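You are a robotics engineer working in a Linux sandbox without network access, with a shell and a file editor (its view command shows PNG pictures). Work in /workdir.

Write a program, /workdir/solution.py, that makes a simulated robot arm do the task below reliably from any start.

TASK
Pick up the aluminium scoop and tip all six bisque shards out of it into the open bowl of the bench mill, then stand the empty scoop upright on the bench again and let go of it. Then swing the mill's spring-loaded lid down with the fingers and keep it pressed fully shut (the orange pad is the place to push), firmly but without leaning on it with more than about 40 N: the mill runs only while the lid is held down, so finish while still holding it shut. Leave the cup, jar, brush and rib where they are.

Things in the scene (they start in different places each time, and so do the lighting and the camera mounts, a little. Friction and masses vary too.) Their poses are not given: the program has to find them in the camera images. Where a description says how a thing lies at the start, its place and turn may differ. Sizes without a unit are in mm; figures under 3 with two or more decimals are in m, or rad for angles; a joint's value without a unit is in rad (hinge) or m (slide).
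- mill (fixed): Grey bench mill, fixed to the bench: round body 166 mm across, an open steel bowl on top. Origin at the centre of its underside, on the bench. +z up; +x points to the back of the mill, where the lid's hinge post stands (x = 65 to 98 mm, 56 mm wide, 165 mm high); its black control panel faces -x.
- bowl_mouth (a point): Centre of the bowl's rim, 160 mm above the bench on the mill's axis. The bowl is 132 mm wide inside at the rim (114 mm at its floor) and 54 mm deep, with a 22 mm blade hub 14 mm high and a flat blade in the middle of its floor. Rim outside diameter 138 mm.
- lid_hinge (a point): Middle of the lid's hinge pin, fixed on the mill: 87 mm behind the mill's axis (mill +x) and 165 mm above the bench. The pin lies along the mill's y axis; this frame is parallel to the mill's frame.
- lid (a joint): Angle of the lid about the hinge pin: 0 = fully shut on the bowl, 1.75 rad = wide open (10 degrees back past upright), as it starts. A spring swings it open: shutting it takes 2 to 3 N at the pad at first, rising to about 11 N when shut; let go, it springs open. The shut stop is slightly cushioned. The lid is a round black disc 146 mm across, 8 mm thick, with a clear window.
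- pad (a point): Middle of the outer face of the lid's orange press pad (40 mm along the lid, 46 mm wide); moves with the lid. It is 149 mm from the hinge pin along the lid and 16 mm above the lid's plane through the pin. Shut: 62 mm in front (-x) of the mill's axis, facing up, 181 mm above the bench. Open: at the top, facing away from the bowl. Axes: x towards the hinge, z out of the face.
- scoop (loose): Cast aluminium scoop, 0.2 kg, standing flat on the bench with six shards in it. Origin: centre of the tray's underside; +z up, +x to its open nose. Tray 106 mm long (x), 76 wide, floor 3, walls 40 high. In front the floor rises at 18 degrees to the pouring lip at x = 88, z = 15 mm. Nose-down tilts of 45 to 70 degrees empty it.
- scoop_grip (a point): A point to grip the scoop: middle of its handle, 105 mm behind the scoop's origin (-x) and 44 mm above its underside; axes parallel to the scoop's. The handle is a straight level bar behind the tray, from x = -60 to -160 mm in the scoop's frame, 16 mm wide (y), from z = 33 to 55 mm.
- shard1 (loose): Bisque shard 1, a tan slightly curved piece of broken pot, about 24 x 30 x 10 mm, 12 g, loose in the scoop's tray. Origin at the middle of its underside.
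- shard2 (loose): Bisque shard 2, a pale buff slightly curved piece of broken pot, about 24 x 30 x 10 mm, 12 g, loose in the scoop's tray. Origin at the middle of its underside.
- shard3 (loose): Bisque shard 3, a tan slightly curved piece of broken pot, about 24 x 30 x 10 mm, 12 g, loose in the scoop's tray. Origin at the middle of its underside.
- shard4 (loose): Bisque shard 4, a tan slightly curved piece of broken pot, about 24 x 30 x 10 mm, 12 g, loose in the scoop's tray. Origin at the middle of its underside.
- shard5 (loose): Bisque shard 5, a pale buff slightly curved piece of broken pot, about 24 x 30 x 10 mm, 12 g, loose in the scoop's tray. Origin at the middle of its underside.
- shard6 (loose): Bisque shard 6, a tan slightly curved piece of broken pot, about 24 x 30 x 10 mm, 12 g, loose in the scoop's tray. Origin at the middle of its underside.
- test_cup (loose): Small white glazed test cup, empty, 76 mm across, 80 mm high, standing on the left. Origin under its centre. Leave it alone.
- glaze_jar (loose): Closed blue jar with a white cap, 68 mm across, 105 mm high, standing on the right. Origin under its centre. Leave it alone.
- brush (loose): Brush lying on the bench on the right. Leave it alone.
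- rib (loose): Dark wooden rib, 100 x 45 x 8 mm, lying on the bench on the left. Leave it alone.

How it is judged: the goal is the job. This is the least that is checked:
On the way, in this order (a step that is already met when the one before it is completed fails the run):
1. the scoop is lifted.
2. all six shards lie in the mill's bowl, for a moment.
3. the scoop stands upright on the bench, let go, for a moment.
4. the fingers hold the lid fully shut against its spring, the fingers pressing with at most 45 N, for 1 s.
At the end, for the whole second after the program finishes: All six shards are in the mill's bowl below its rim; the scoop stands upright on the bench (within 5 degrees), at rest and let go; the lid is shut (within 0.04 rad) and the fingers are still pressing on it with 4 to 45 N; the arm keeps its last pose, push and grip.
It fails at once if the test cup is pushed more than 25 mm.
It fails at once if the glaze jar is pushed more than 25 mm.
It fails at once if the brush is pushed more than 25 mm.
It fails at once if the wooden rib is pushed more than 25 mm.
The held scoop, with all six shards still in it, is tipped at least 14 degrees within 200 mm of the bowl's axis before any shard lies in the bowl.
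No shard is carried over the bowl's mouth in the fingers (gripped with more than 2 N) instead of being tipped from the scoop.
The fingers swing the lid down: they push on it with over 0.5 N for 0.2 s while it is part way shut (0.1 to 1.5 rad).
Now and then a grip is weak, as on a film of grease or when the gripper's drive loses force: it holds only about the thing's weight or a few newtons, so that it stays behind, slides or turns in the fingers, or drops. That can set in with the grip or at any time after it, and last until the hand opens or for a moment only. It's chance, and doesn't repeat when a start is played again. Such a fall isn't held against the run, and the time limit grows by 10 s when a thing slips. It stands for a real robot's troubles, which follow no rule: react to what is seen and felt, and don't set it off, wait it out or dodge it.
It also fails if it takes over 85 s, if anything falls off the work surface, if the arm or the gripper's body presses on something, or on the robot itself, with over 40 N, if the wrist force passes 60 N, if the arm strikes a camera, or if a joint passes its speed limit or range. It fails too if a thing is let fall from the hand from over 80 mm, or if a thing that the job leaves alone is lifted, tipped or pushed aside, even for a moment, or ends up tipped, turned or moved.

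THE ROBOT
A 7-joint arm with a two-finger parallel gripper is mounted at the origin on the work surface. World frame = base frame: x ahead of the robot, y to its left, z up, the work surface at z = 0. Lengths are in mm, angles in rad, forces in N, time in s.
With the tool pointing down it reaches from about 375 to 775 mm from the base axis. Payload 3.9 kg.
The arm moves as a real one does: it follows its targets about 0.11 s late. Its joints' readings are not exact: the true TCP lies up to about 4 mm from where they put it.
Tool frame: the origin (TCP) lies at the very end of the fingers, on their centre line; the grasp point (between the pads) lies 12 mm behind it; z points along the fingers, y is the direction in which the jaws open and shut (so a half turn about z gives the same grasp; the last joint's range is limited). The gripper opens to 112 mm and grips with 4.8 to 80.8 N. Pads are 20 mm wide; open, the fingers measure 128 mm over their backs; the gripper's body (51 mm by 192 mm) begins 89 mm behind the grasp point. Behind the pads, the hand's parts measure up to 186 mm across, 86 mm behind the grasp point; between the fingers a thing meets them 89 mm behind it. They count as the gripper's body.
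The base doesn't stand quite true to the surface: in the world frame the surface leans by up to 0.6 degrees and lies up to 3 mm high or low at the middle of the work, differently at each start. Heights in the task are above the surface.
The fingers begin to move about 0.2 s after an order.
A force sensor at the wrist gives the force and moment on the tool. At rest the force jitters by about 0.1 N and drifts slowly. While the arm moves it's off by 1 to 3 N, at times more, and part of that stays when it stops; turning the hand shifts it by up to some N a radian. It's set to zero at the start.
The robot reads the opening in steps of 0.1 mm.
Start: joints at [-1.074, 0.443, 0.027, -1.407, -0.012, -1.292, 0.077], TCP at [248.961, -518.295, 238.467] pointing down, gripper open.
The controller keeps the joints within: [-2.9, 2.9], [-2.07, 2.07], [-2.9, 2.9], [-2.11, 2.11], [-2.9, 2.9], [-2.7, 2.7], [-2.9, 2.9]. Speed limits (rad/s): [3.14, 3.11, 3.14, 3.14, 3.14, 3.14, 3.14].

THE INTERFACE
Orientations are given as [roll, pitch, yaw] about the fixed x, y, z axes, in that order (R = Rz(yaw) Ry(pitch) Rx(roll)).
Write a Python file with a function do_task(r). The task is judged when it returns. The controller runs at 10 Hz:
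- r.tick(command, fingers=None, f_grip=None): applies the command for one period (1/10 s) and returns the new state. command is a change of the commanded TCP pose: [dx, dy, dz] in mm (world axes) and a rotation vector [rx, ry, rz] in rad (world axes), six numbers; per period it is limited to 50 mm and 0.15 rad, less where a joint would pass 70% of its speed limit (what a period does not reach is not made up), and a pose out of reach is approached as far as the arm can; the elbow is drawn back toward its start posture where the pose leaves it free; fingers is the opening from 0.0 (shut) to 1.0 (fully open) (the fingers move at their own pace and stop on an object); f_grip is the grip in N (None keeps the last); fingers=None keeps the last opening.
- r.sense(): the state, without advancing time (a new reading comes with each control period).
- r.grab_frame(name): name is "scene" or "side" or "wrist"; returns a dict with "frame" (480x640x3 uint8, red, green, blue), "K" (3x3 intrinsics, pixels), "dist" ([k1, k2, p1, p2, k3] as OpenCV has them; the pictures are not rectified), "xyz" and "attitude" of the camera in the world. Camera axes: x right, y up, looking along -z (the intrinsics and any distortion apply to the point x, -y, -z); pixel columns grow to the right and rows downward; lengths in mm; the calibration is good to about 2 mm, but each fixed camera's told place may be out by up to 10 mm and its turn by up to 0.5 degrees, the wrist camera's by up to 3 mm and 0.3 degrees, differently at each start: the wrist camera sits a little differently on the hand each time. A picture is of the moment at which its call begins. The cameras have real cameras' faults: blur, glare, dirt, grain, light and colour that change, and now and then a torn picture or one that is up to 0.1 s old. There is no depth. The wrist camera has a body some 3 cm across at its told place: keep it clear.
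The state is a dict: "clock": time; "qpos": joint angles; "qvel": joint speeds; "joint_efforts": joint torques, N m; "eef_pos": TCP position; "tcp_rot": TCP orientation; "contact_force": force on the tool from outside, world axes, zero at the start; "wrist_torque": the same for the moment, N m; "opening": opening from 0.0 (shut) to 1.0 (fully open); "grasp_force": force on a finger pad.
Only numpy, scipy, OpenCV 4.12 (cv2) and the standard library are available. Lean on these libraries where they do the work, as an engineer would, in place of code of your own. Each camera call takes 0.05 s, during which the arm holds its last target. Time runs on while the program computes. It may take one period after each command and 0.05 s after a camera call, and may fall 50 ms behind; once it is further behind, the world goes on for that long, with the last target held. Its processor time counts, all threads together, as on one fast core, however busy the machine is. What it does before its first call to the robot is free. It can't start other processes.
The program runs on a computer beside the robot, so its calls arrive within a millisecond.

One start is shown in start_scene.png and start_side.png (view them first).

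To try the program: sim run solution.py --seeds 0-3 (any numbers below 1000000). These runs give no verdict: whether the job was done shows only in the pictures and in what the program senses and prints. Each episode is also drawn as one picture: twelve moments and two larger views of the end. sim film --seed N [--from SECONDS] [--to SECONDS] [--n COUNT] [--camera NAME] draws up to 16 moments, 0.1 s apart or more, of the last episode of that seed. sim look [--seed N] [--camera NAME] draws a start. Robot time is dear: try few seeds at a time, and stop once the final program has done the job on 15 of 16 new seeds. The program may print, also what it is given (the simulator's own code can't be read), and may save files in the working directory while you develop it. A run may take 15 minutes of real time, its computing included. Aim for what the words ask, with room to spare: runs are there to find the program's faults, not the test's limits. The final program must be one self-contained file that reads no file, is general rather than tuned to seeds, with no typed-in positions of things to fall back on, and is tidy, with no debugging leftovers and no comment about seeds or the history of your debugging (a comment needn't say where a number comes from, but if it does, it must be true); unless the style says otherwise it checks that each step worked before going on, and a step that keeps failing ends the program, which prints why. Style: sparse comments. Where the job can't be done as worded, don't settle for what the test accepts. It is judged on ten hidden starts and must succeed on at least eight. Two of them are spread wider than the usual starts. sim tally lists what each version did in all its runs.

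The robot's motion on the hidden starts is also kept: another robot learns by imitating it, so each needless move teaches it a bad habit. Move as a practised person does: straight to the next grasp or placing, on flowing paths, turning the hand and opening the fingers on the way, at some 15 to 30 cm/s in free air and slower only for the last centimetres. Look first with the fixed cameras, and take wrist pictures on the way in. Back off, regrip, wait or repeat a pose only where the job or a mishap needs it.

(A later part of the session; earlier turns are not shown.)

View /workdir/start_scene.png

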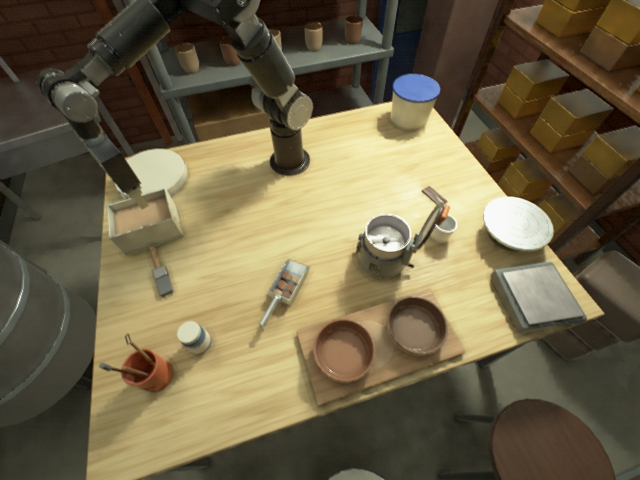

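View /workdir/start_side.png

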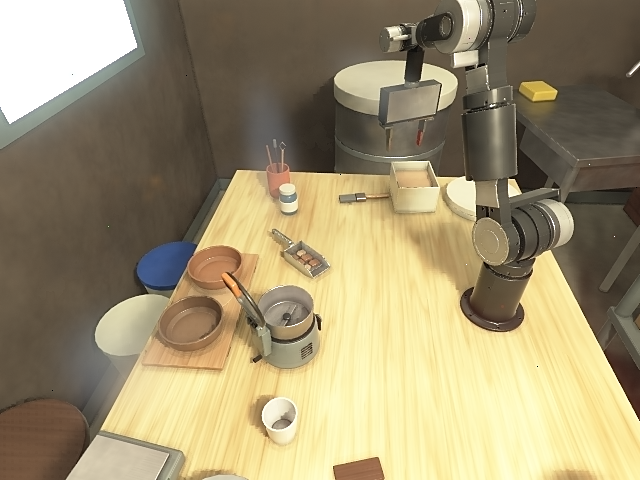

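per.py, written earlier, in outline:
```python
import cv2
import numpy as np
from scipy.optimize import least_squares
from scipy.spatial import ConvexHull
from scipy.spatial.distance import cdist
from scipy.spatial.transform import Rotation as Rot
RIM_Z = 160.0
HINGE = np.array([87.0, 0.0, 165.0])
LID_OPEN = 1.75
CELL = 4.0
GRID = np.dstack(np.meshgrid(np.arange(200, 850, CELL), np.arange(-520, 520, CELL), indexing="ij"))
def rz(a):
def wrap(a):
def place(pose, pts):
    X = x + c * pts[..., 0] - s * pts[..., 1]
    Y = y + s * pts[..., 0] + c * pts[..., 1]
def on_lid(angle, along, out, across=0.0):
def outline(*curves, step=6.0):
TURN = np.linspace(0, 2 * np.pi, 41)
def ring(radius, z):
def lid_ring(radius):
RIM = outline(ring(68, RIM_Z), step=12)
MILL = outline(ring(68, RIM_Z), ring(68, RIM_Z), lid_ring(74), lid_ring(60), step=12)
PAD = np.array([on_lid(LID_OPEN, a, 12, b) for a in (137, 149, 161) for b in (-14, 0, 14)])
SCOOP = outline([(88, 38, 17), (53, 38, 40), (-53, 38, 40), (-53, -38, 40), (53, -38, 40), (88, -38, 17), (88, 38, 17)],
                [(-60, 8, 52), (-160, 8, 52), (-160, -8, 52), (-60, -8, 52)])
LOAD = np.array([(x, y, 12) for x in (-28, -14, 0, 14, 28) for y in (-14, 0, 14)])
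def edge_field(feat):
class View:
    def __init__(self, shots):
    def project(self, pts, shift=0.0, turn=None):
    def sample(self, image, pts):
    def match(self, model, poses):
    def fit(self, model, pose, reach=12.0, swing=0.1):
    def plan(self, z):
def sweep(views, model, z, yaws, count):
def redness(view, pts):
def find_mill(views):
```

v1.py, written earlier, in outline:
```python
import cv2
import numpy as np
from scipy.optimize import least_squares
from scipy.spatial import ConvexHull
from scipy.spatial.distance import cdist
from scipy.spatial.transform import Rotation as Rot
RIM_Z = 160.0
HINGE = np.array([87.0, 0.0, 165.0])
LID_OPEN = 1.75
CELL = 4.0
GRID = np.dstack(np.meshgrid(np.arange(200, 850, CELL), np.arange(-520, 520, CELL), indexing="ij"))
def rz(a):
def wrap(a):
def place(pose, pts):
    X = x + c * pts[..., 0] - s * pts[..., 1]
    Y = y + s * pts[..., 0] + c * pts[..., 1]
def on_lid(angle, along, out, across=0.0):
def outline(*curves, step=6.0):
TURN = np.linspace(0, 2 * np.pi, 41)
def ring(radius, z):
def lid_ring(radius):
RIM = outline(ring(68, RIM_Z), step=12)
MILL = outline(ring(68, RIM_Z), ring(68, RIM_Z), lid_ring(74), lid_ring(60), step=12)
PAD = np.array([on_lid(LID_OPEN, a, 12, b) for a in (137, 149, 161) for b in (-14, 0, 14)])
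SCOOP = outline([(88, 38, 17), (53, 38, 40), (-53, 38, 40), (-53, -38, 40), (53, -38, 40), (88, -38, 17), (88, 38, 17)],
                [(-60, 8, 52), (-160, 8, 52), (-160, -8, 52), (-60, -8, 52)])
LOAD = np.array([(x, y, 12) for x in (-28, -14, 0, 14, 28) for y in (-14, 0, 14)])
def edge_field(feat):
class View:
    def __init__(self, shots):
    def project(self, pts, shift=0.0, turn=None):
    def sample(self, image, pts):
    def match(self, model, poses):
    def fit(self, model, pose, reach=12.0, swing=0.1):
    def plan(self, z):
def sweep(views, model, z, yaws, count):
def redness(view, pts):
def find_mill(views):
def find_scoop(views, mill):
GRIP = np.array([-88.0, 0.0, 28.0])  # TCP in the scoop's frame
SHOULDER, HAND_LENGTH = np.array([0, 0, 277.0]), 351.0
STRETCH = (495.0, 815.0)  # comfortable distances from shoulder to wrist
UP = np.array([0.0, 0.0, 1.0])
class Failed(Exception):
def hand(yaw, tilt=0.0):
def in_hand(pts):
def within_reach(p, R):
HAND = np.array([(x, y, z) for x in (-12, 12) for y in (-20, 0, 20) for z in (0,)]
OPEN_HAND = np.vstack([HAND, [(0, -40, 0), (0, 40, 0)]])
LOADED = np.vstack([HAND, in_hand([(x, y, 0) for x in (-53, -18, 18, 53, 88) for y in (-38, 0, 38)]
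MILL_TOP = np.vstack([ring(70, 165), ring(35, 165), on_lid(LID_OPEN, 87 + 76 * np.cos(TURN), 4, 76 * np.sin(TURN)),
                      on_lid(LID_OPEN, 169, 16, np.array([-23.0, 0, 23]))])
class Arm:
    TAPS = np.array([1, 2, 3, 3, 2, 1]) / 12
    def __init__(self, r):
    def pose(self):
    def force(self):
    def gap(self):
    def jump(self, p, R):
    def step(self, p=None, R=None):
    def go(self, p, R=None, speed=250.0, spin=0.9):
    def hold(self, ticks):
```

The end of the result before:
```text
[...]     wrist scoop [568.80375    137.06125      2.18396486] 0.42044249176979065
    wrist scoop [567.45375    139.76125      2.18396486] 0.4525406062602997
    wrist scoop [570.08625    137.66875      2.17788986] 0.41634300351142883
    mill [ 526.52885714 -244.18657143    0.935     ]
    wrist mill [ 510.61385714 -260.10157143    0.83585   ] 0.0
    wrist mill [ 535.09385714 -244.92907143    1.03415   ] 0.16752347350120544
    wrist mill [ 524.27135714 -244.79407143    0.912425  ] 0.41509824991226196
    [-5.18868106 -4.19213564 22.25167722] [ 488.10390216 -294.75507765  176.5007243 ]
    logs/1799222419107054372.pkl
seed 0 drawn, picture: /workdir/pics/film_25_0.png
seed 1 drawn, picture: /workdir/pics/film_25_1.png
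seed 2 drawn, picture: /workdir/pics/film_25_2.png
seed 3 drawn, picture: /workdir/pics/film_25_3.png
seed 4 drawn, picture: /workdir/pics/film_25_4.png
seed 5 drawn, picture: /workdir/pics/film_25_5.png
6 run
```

```bash
cd /workdir; cat > ov.py <<'E'
import sys,pickle
from per import *
rows=[]
for s in sys.argv[1:]:
    L,F=pickle.load(open(f'logs/s{s}.pkl','rb'))
    W=[f for f in F if f['name']=='wrist'][:6]
    rows.append(np.hstack([cv2.resize(f['frame'][:380,120:560,::-1],None,fx=.72,fy=.72,interpolation=cv2.INTER_AREA) for f in W]))
    print(s,[round(x['contact_force'][2],1) for x in L[-30::3]])
cv2.imwrite('m.png',np.vstack(rows))
E
python3 ov.py 0 1 2 3 4 5; python3 - <<'E'
import cv2,numpy as np
I=[cv2.imread(f'pics/film_25_{s}.png')[675:] for s in range(6)]
cv2.imwrite('m2.png',cv2.resize(np.vstack([np.hstack(I[k:k+2]) for k in (0,2,4)]),None,fx=.8,fy=.8,interpolation=3))
E
```

View /workdir/m.png

View /workdir/m2.png

```text
0 [np.float64(10.9), np.float64(23.8), np.float64(23.4), np.float64(23.4), np.float64(23.4), np.float64(23.5), np.float64(24.2), np.float64(24.9), np.float64(25.5), np.float64(26.1)]
1 [np.float64(11.8), np.float64(20.7), np.float64(21.1), np.float64(21.2), np.float64(21.4), np.float64(21.5), np.float64(21.4), np.float64(21.6), np.float64(21.6), np.float64(21.7)]
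2 [np.float64(10.9), np.float64(22.2), np.float64(22.6), np.float64(23.2), np.float64(23.3), np.float64(23.4), np.float64(24.4), np.float64(25.2), np.float64(26.0), np.float64(26.6)]
3 [np.float64(12.1), np.float64(21.9), np.float64(22.0), np.float64(21.8), np.float64(21.8), np.float64(21.9), np.float64(21.9), np.float64(21.9), np.float64(21.8), np.float64(21.9)]
4 [np.float64(10.8), np.float64(19.3), np.float64(23.0), np.float64(21.1), np.float64(18.9), np.float64(23.8), np.float64(21.8), np.float64(27.3), np.float64(25.3), np.float64(24.1)]
5 [np.float64(11.6), np.float64(20.3), np.float64(23.6), np.float64(23.5), np.float64(23.5), np.float64(23.6), np.float64(23.6), np.float64(23.5), np.float64(23.6), np.float64(23.6)]
```

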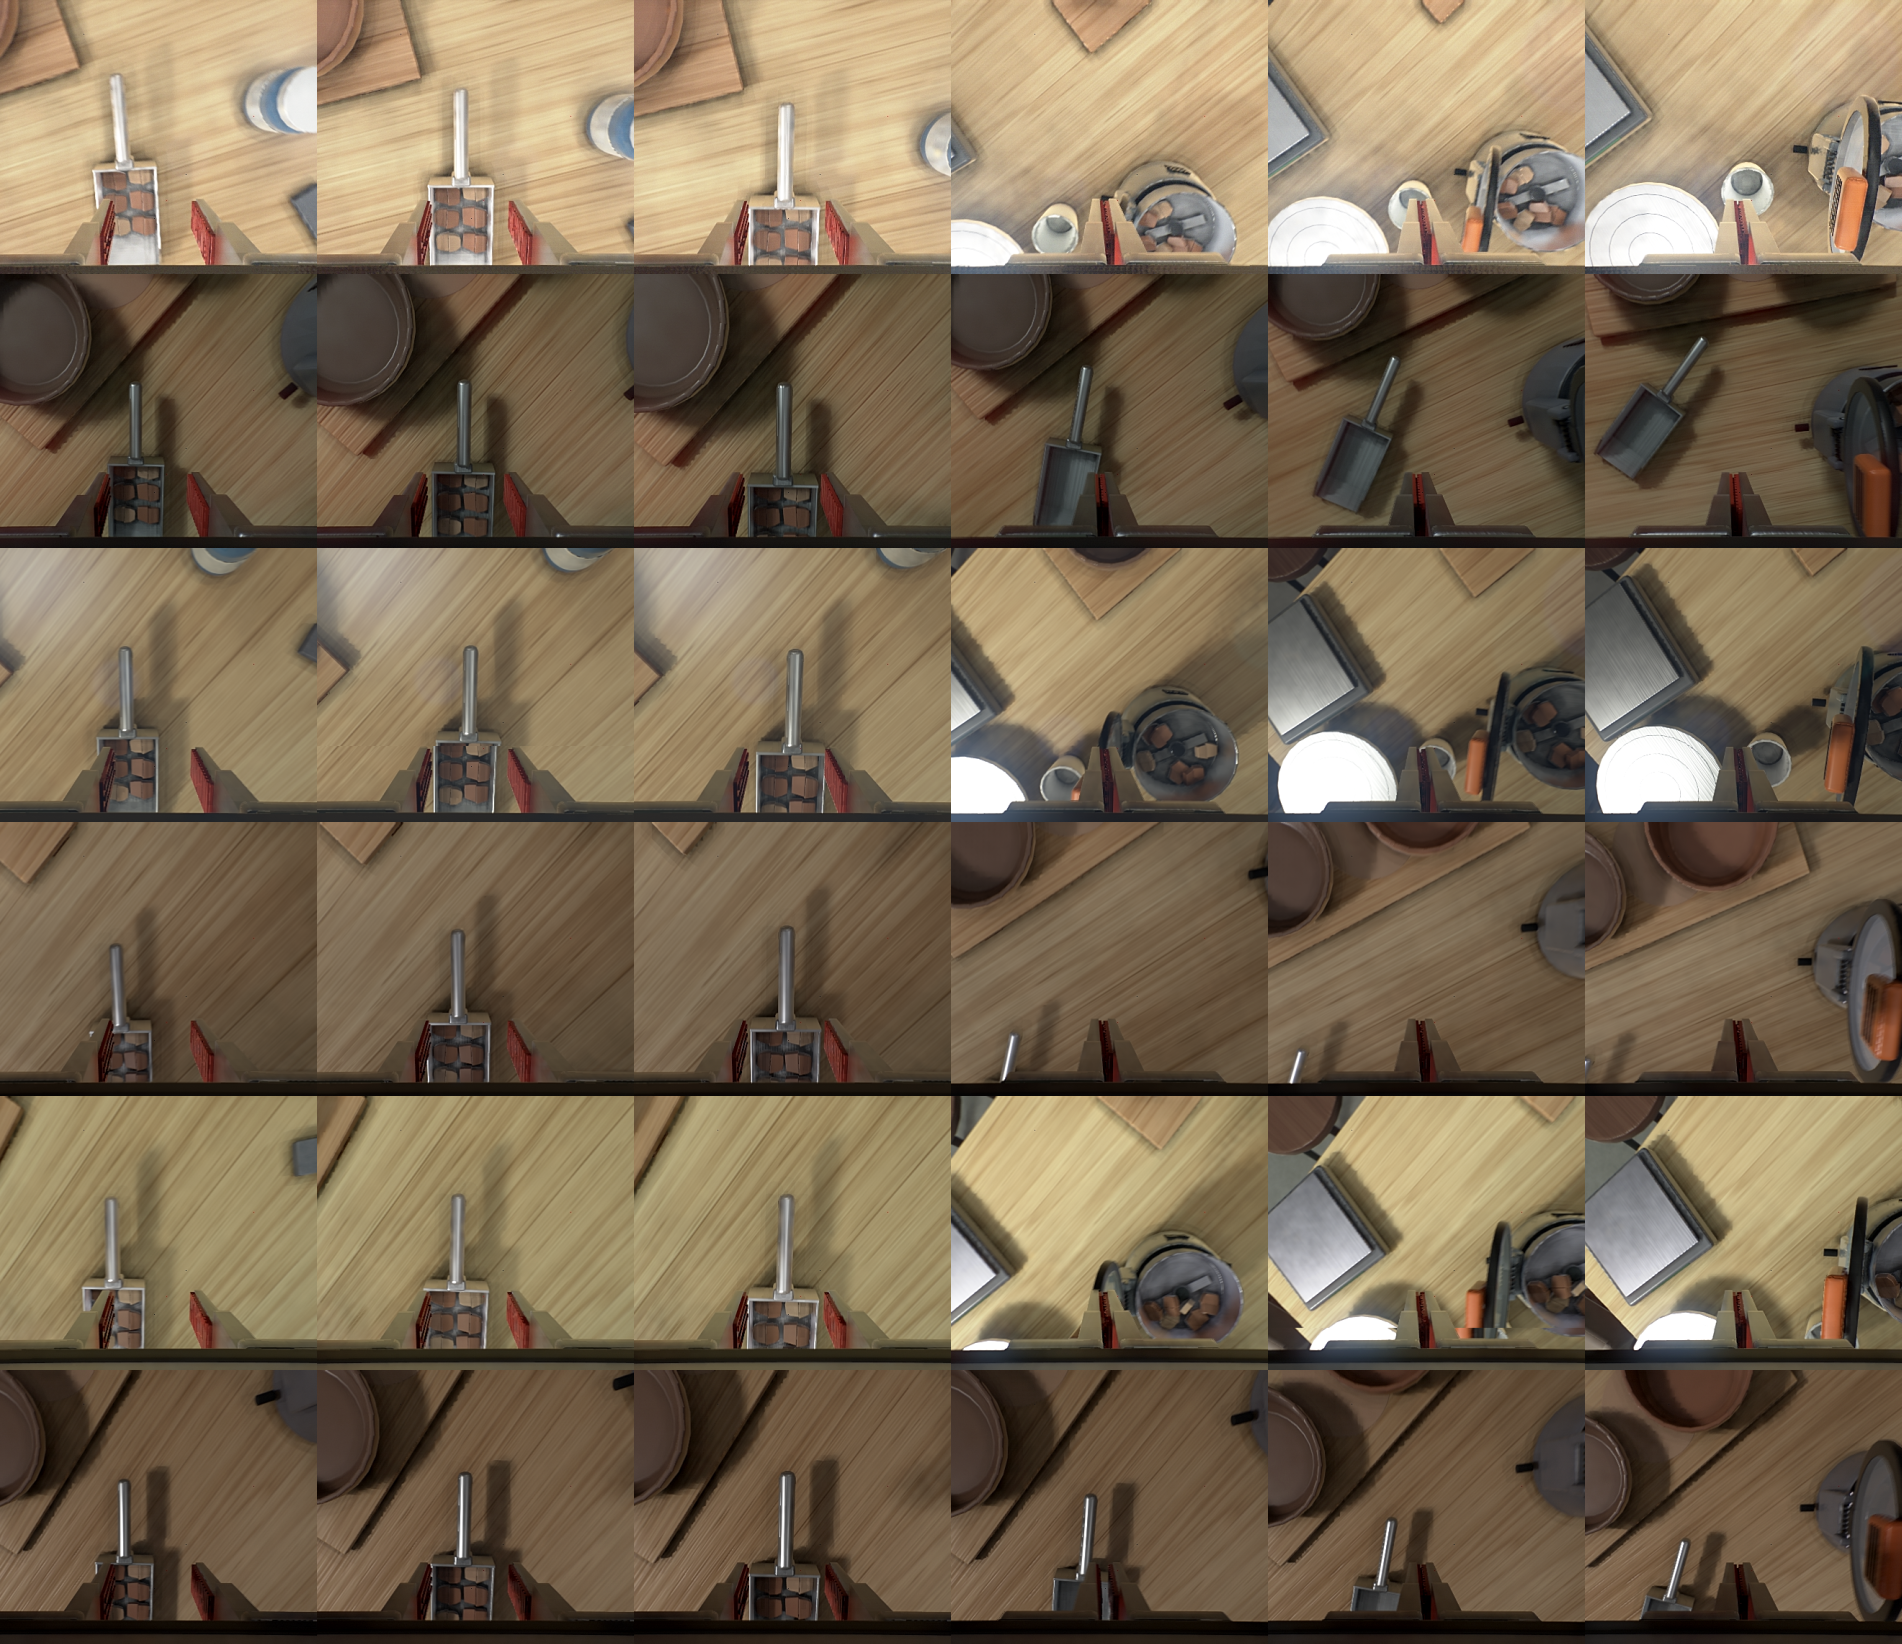

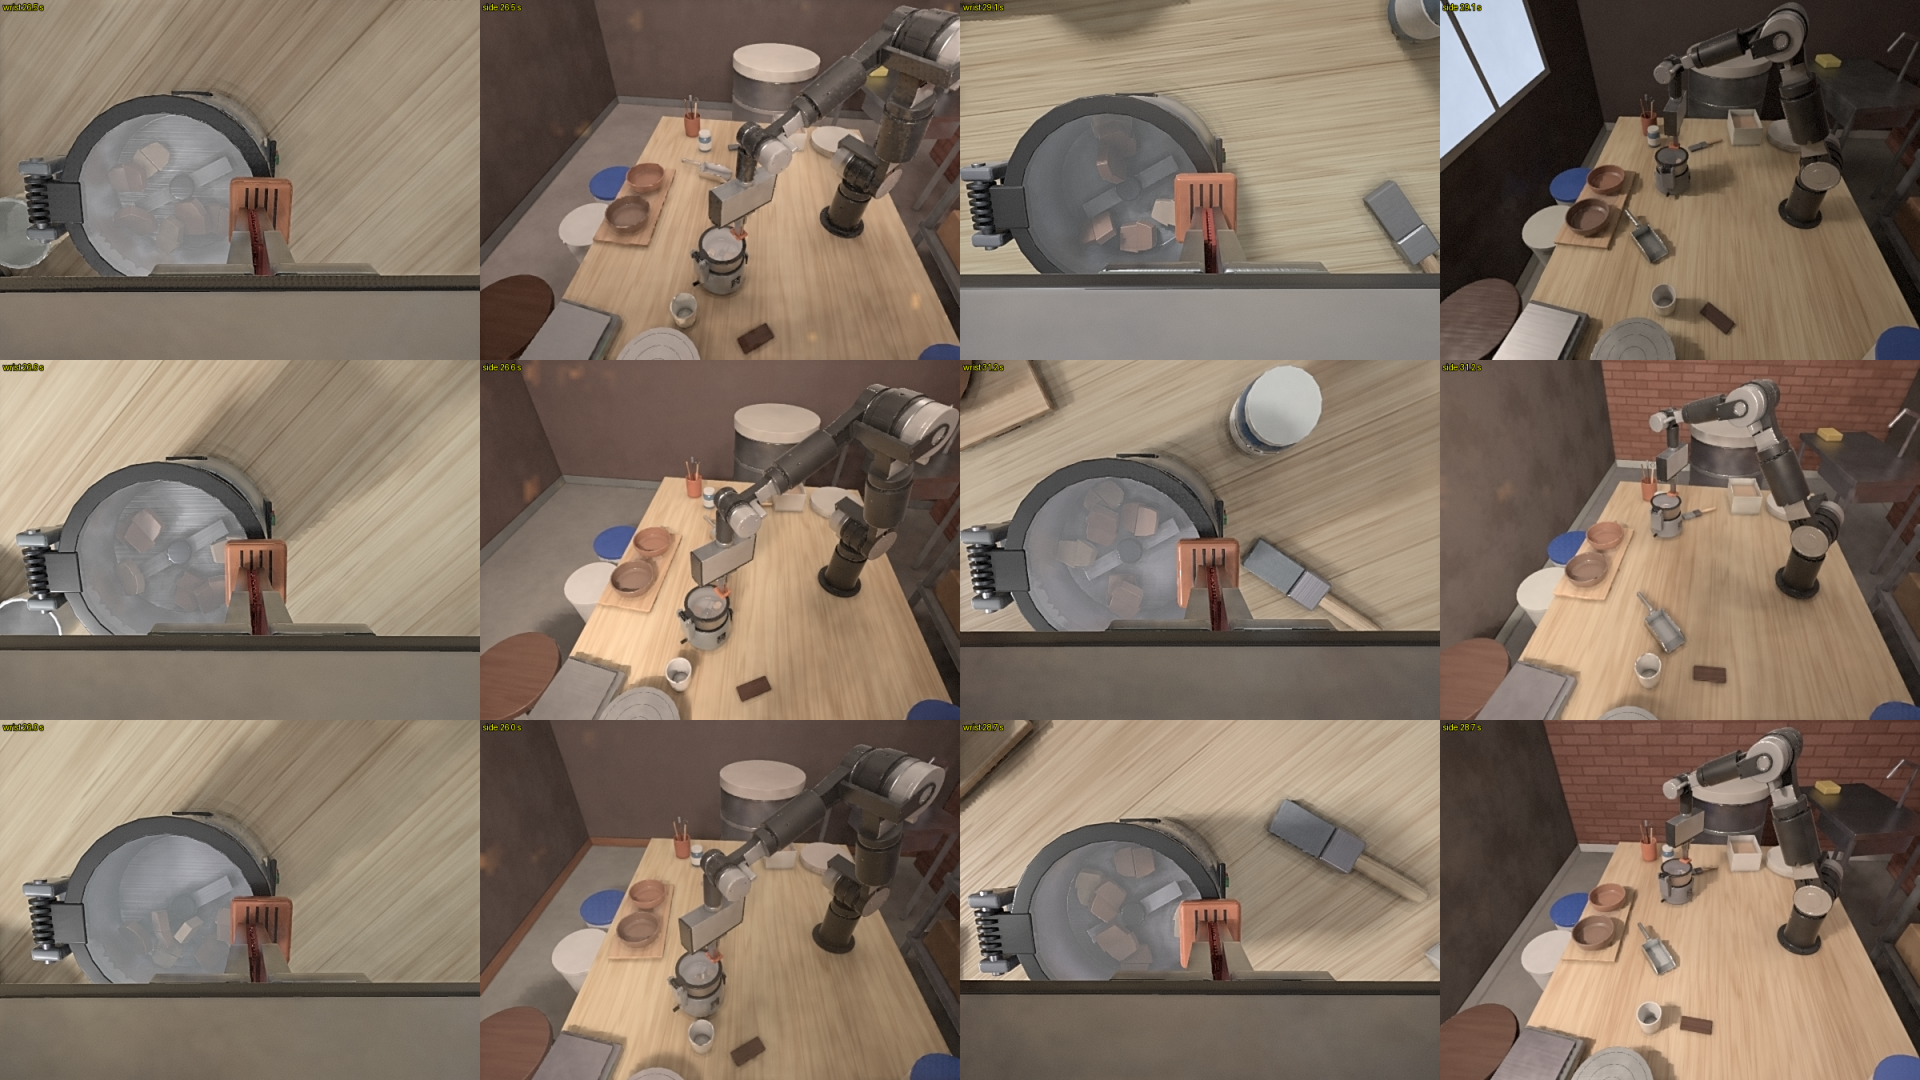

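```bash
cd /workdir; cat > ov2.py <<'E'
import sys,pickle
from v1 import *
np.set_printoptions(suppress=True,precision=2,linewidth=200)
exec(open('mod.py').read())
SC={0:(548,-212,2.9),1:(604,199,2.28),2:(515,-178,2.32),3:(511,282,2.32),4:(475,-137,2.25),5:(571,138,2.2),6:(580,-194,2.65)}
MI={0:(449,295,.79),1:(541,-135,1.445),2:(502,294,.85),3:(578,-292,1.17),4:(515,299,.77),5:(527,-244,.935)}
def wv(f):
    class A: pass
    j=Job.__new__(Job);j.r=A();j.r.grab_frame=lambda n:f;j.arm=Arm.__new__(Arm);j.arm.state=f['state'];return j.wrist_view()
def draw(v,model,p,c,w):
    u=v.project(place(p,np.array(c,float))).round()
    im=cv2.getRectSubPix(v.rgb[...,::-1].copy(),(2*w+1,2*w+1),tuple(map(float,u)));k=450/(2*w+1)
    im=cv2.normalize(cv2.resize(im,(450,450),interpolation=2),None,0,255,cv2.NORM_MINMAX)
    for q in v.project(place(p,model[0])): cv2.circle(im,tuple(((q-u+w+.5)*k-.5).round().astype(int).tolist()),1,(0,255,0),-1)
    return im
T=[]
for s in range(6):
    L,F=pickle.load(open(f'logs/s{s}.pkl','rb'));W=[f for f in F if f['name']=='wrist']
    for i,f in enumerate(W[:3]):
        v=wv(f);p,k=v.fit(SCOOP_NEAR,np.array(SC[s],float),21,.06);print(s,p,round(k,2))
        if i==1:T.append(draw(v,SCOOP_NEAR,p,(-55,0,40),125))
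    for i,f in enumerate(W[3:6]):
        v=wv(f);p,k=v.fit(MILL,np.array(MI[s],float),15,.12);print('     ',p,round(k,2))
        if i==2-(s%2==0):T.append(draw(v,MILL,p,(70,0,230),150))
    for fr in (F[:3],F[3:6]): print('        fixed',View(fr).fit(MILL,np.array(MI[s],float),22,.1))
cv2.imwrite('m.png',np.vstack([np.hstack(T[k:k+4]) for k in (0,4,8)]))
E
cat > mod.py <<'E'
SCOOP_NEAR = outline([(88, 38, 17), (53, 38, 40), (-53, 38, 40), (-53, -38, 40), (53, -38, 40), (88, -38, 17), (88, 38, 17)],
                [(-62, 8, 48), (-160, 8, 48), (-160, -8, 48), (-62, -8, 48)],[(-53,38,0),(-53,14,0)],[(-53,-38,0),(-53,-14,0)],step=4)
MILL = outline(ring(68, RIM_Z), ring(68, RIM_Z), lid_ring(74), lid_ring(60),[on_lid(LID_OPEN,a,16,b) for a,b in ((129,-23),(169,-23),(169,23),(129,23),(129,-23))], step=12)
E
python3 ov2.py
```

View /workdir/m.png

```text
0 [ 553.26 -215.61    2.9 ] 0.61
0 [ 552.96 -215.      2.89] 0.59
0 [ 549.35 -214.26    2.89] 0.47
      [446.61 289.     0.91] 0.21
      [445.39 289.     0.78] 0.54
      [449.61 289.74   0.73] 0.34
        fixed (array([443.35, 302.06,   0.77]), 0.6340264678001404)
        fixed (array([454.51, 293.73,   0.81]), 0.6446020007133484)
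1 [598.   204.26   2.27] 0.54
1 [598.   204.26   2.27] 0.59
1 [598.13 205.     2.27] 0.48
      [ 556.61 -125.26    1.33] 0.08
      [ 539.04 -132.      1.43] 0.28
      [ 538.61 -133.35    1.46] 0.38
        fixed (array([ 549.01, -141.29,    1.48]), 0.8387483358383179)
        fixed (array([ 540.22, -135.  ,    1.45]), 0.6693066954612732)
2 [ 507.65 -184.74    2.3 ] 0.52
2 [ 508.39 -184.61    2.3 ] 0.49
2 [ 508.39 -184.      2.3 ] 0.48
      [496.91 291.     0.72] 0.35
      [497.35 291.     0.86] 0.59
      [496.   291.61   0.85] 0.37
        fixed (array([502.  , 298.87,   0.84]), 0.7613374590873718)
        fixed (array([515.66, 297.14,   0.73]), 0.6507304906845093)
3 [505.74 282.     2.33] 0.39
3 [506.35 282.91   2.32] 0.49
3 [506.96 283.04   2.31] 0.54
      [ 559.08 -310.91    0.97] 0.0
      [ 573.65 -286.61    1.21] 0.17
      [ 575.   -287.65    1.16] 0.35
        fixed (array([ 582.87, -290.59,    1.18]), 0.7697649598121643)
        fixed (array([ 580.37, -297.01,    1.18]), 0.5856229066848755)
4 [ 478.61 -138.35    2.22] 0.47
4 [ 478.74 -138.35    2.22] 0.49
4 [ 477.39 -135.65    2.21] 0.41
      [518.61 296.61   0.77] 0.35
      [518.74 297.65   0.57] 0.44
      [521.74 299.     0.76] 0.55
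        fixed (array([507.3 , 301.51,   0.76]), 0.6959965229034424)
        fixed (array([518.28, 295.72,   0.78]), 0.628487229347229)
5 [568.74 137.26   2.19] 0.44
5 [569.65 137.26   2.18] 0.5
5 [569.65 137.87   2.18] 0.44
      [ 508.09 -262.91    0.74] 0.0
      [ 524.74 -244.      0.87] 0.16
      [ 524.   -244.61    0.91] 0.41
        fixed (array([ 530.14, -249.65,    0.92]), 0.6885550022125244)
        fixed (array([ 527.  , -238.99,    0.95]), 0.5572100281715393)
```

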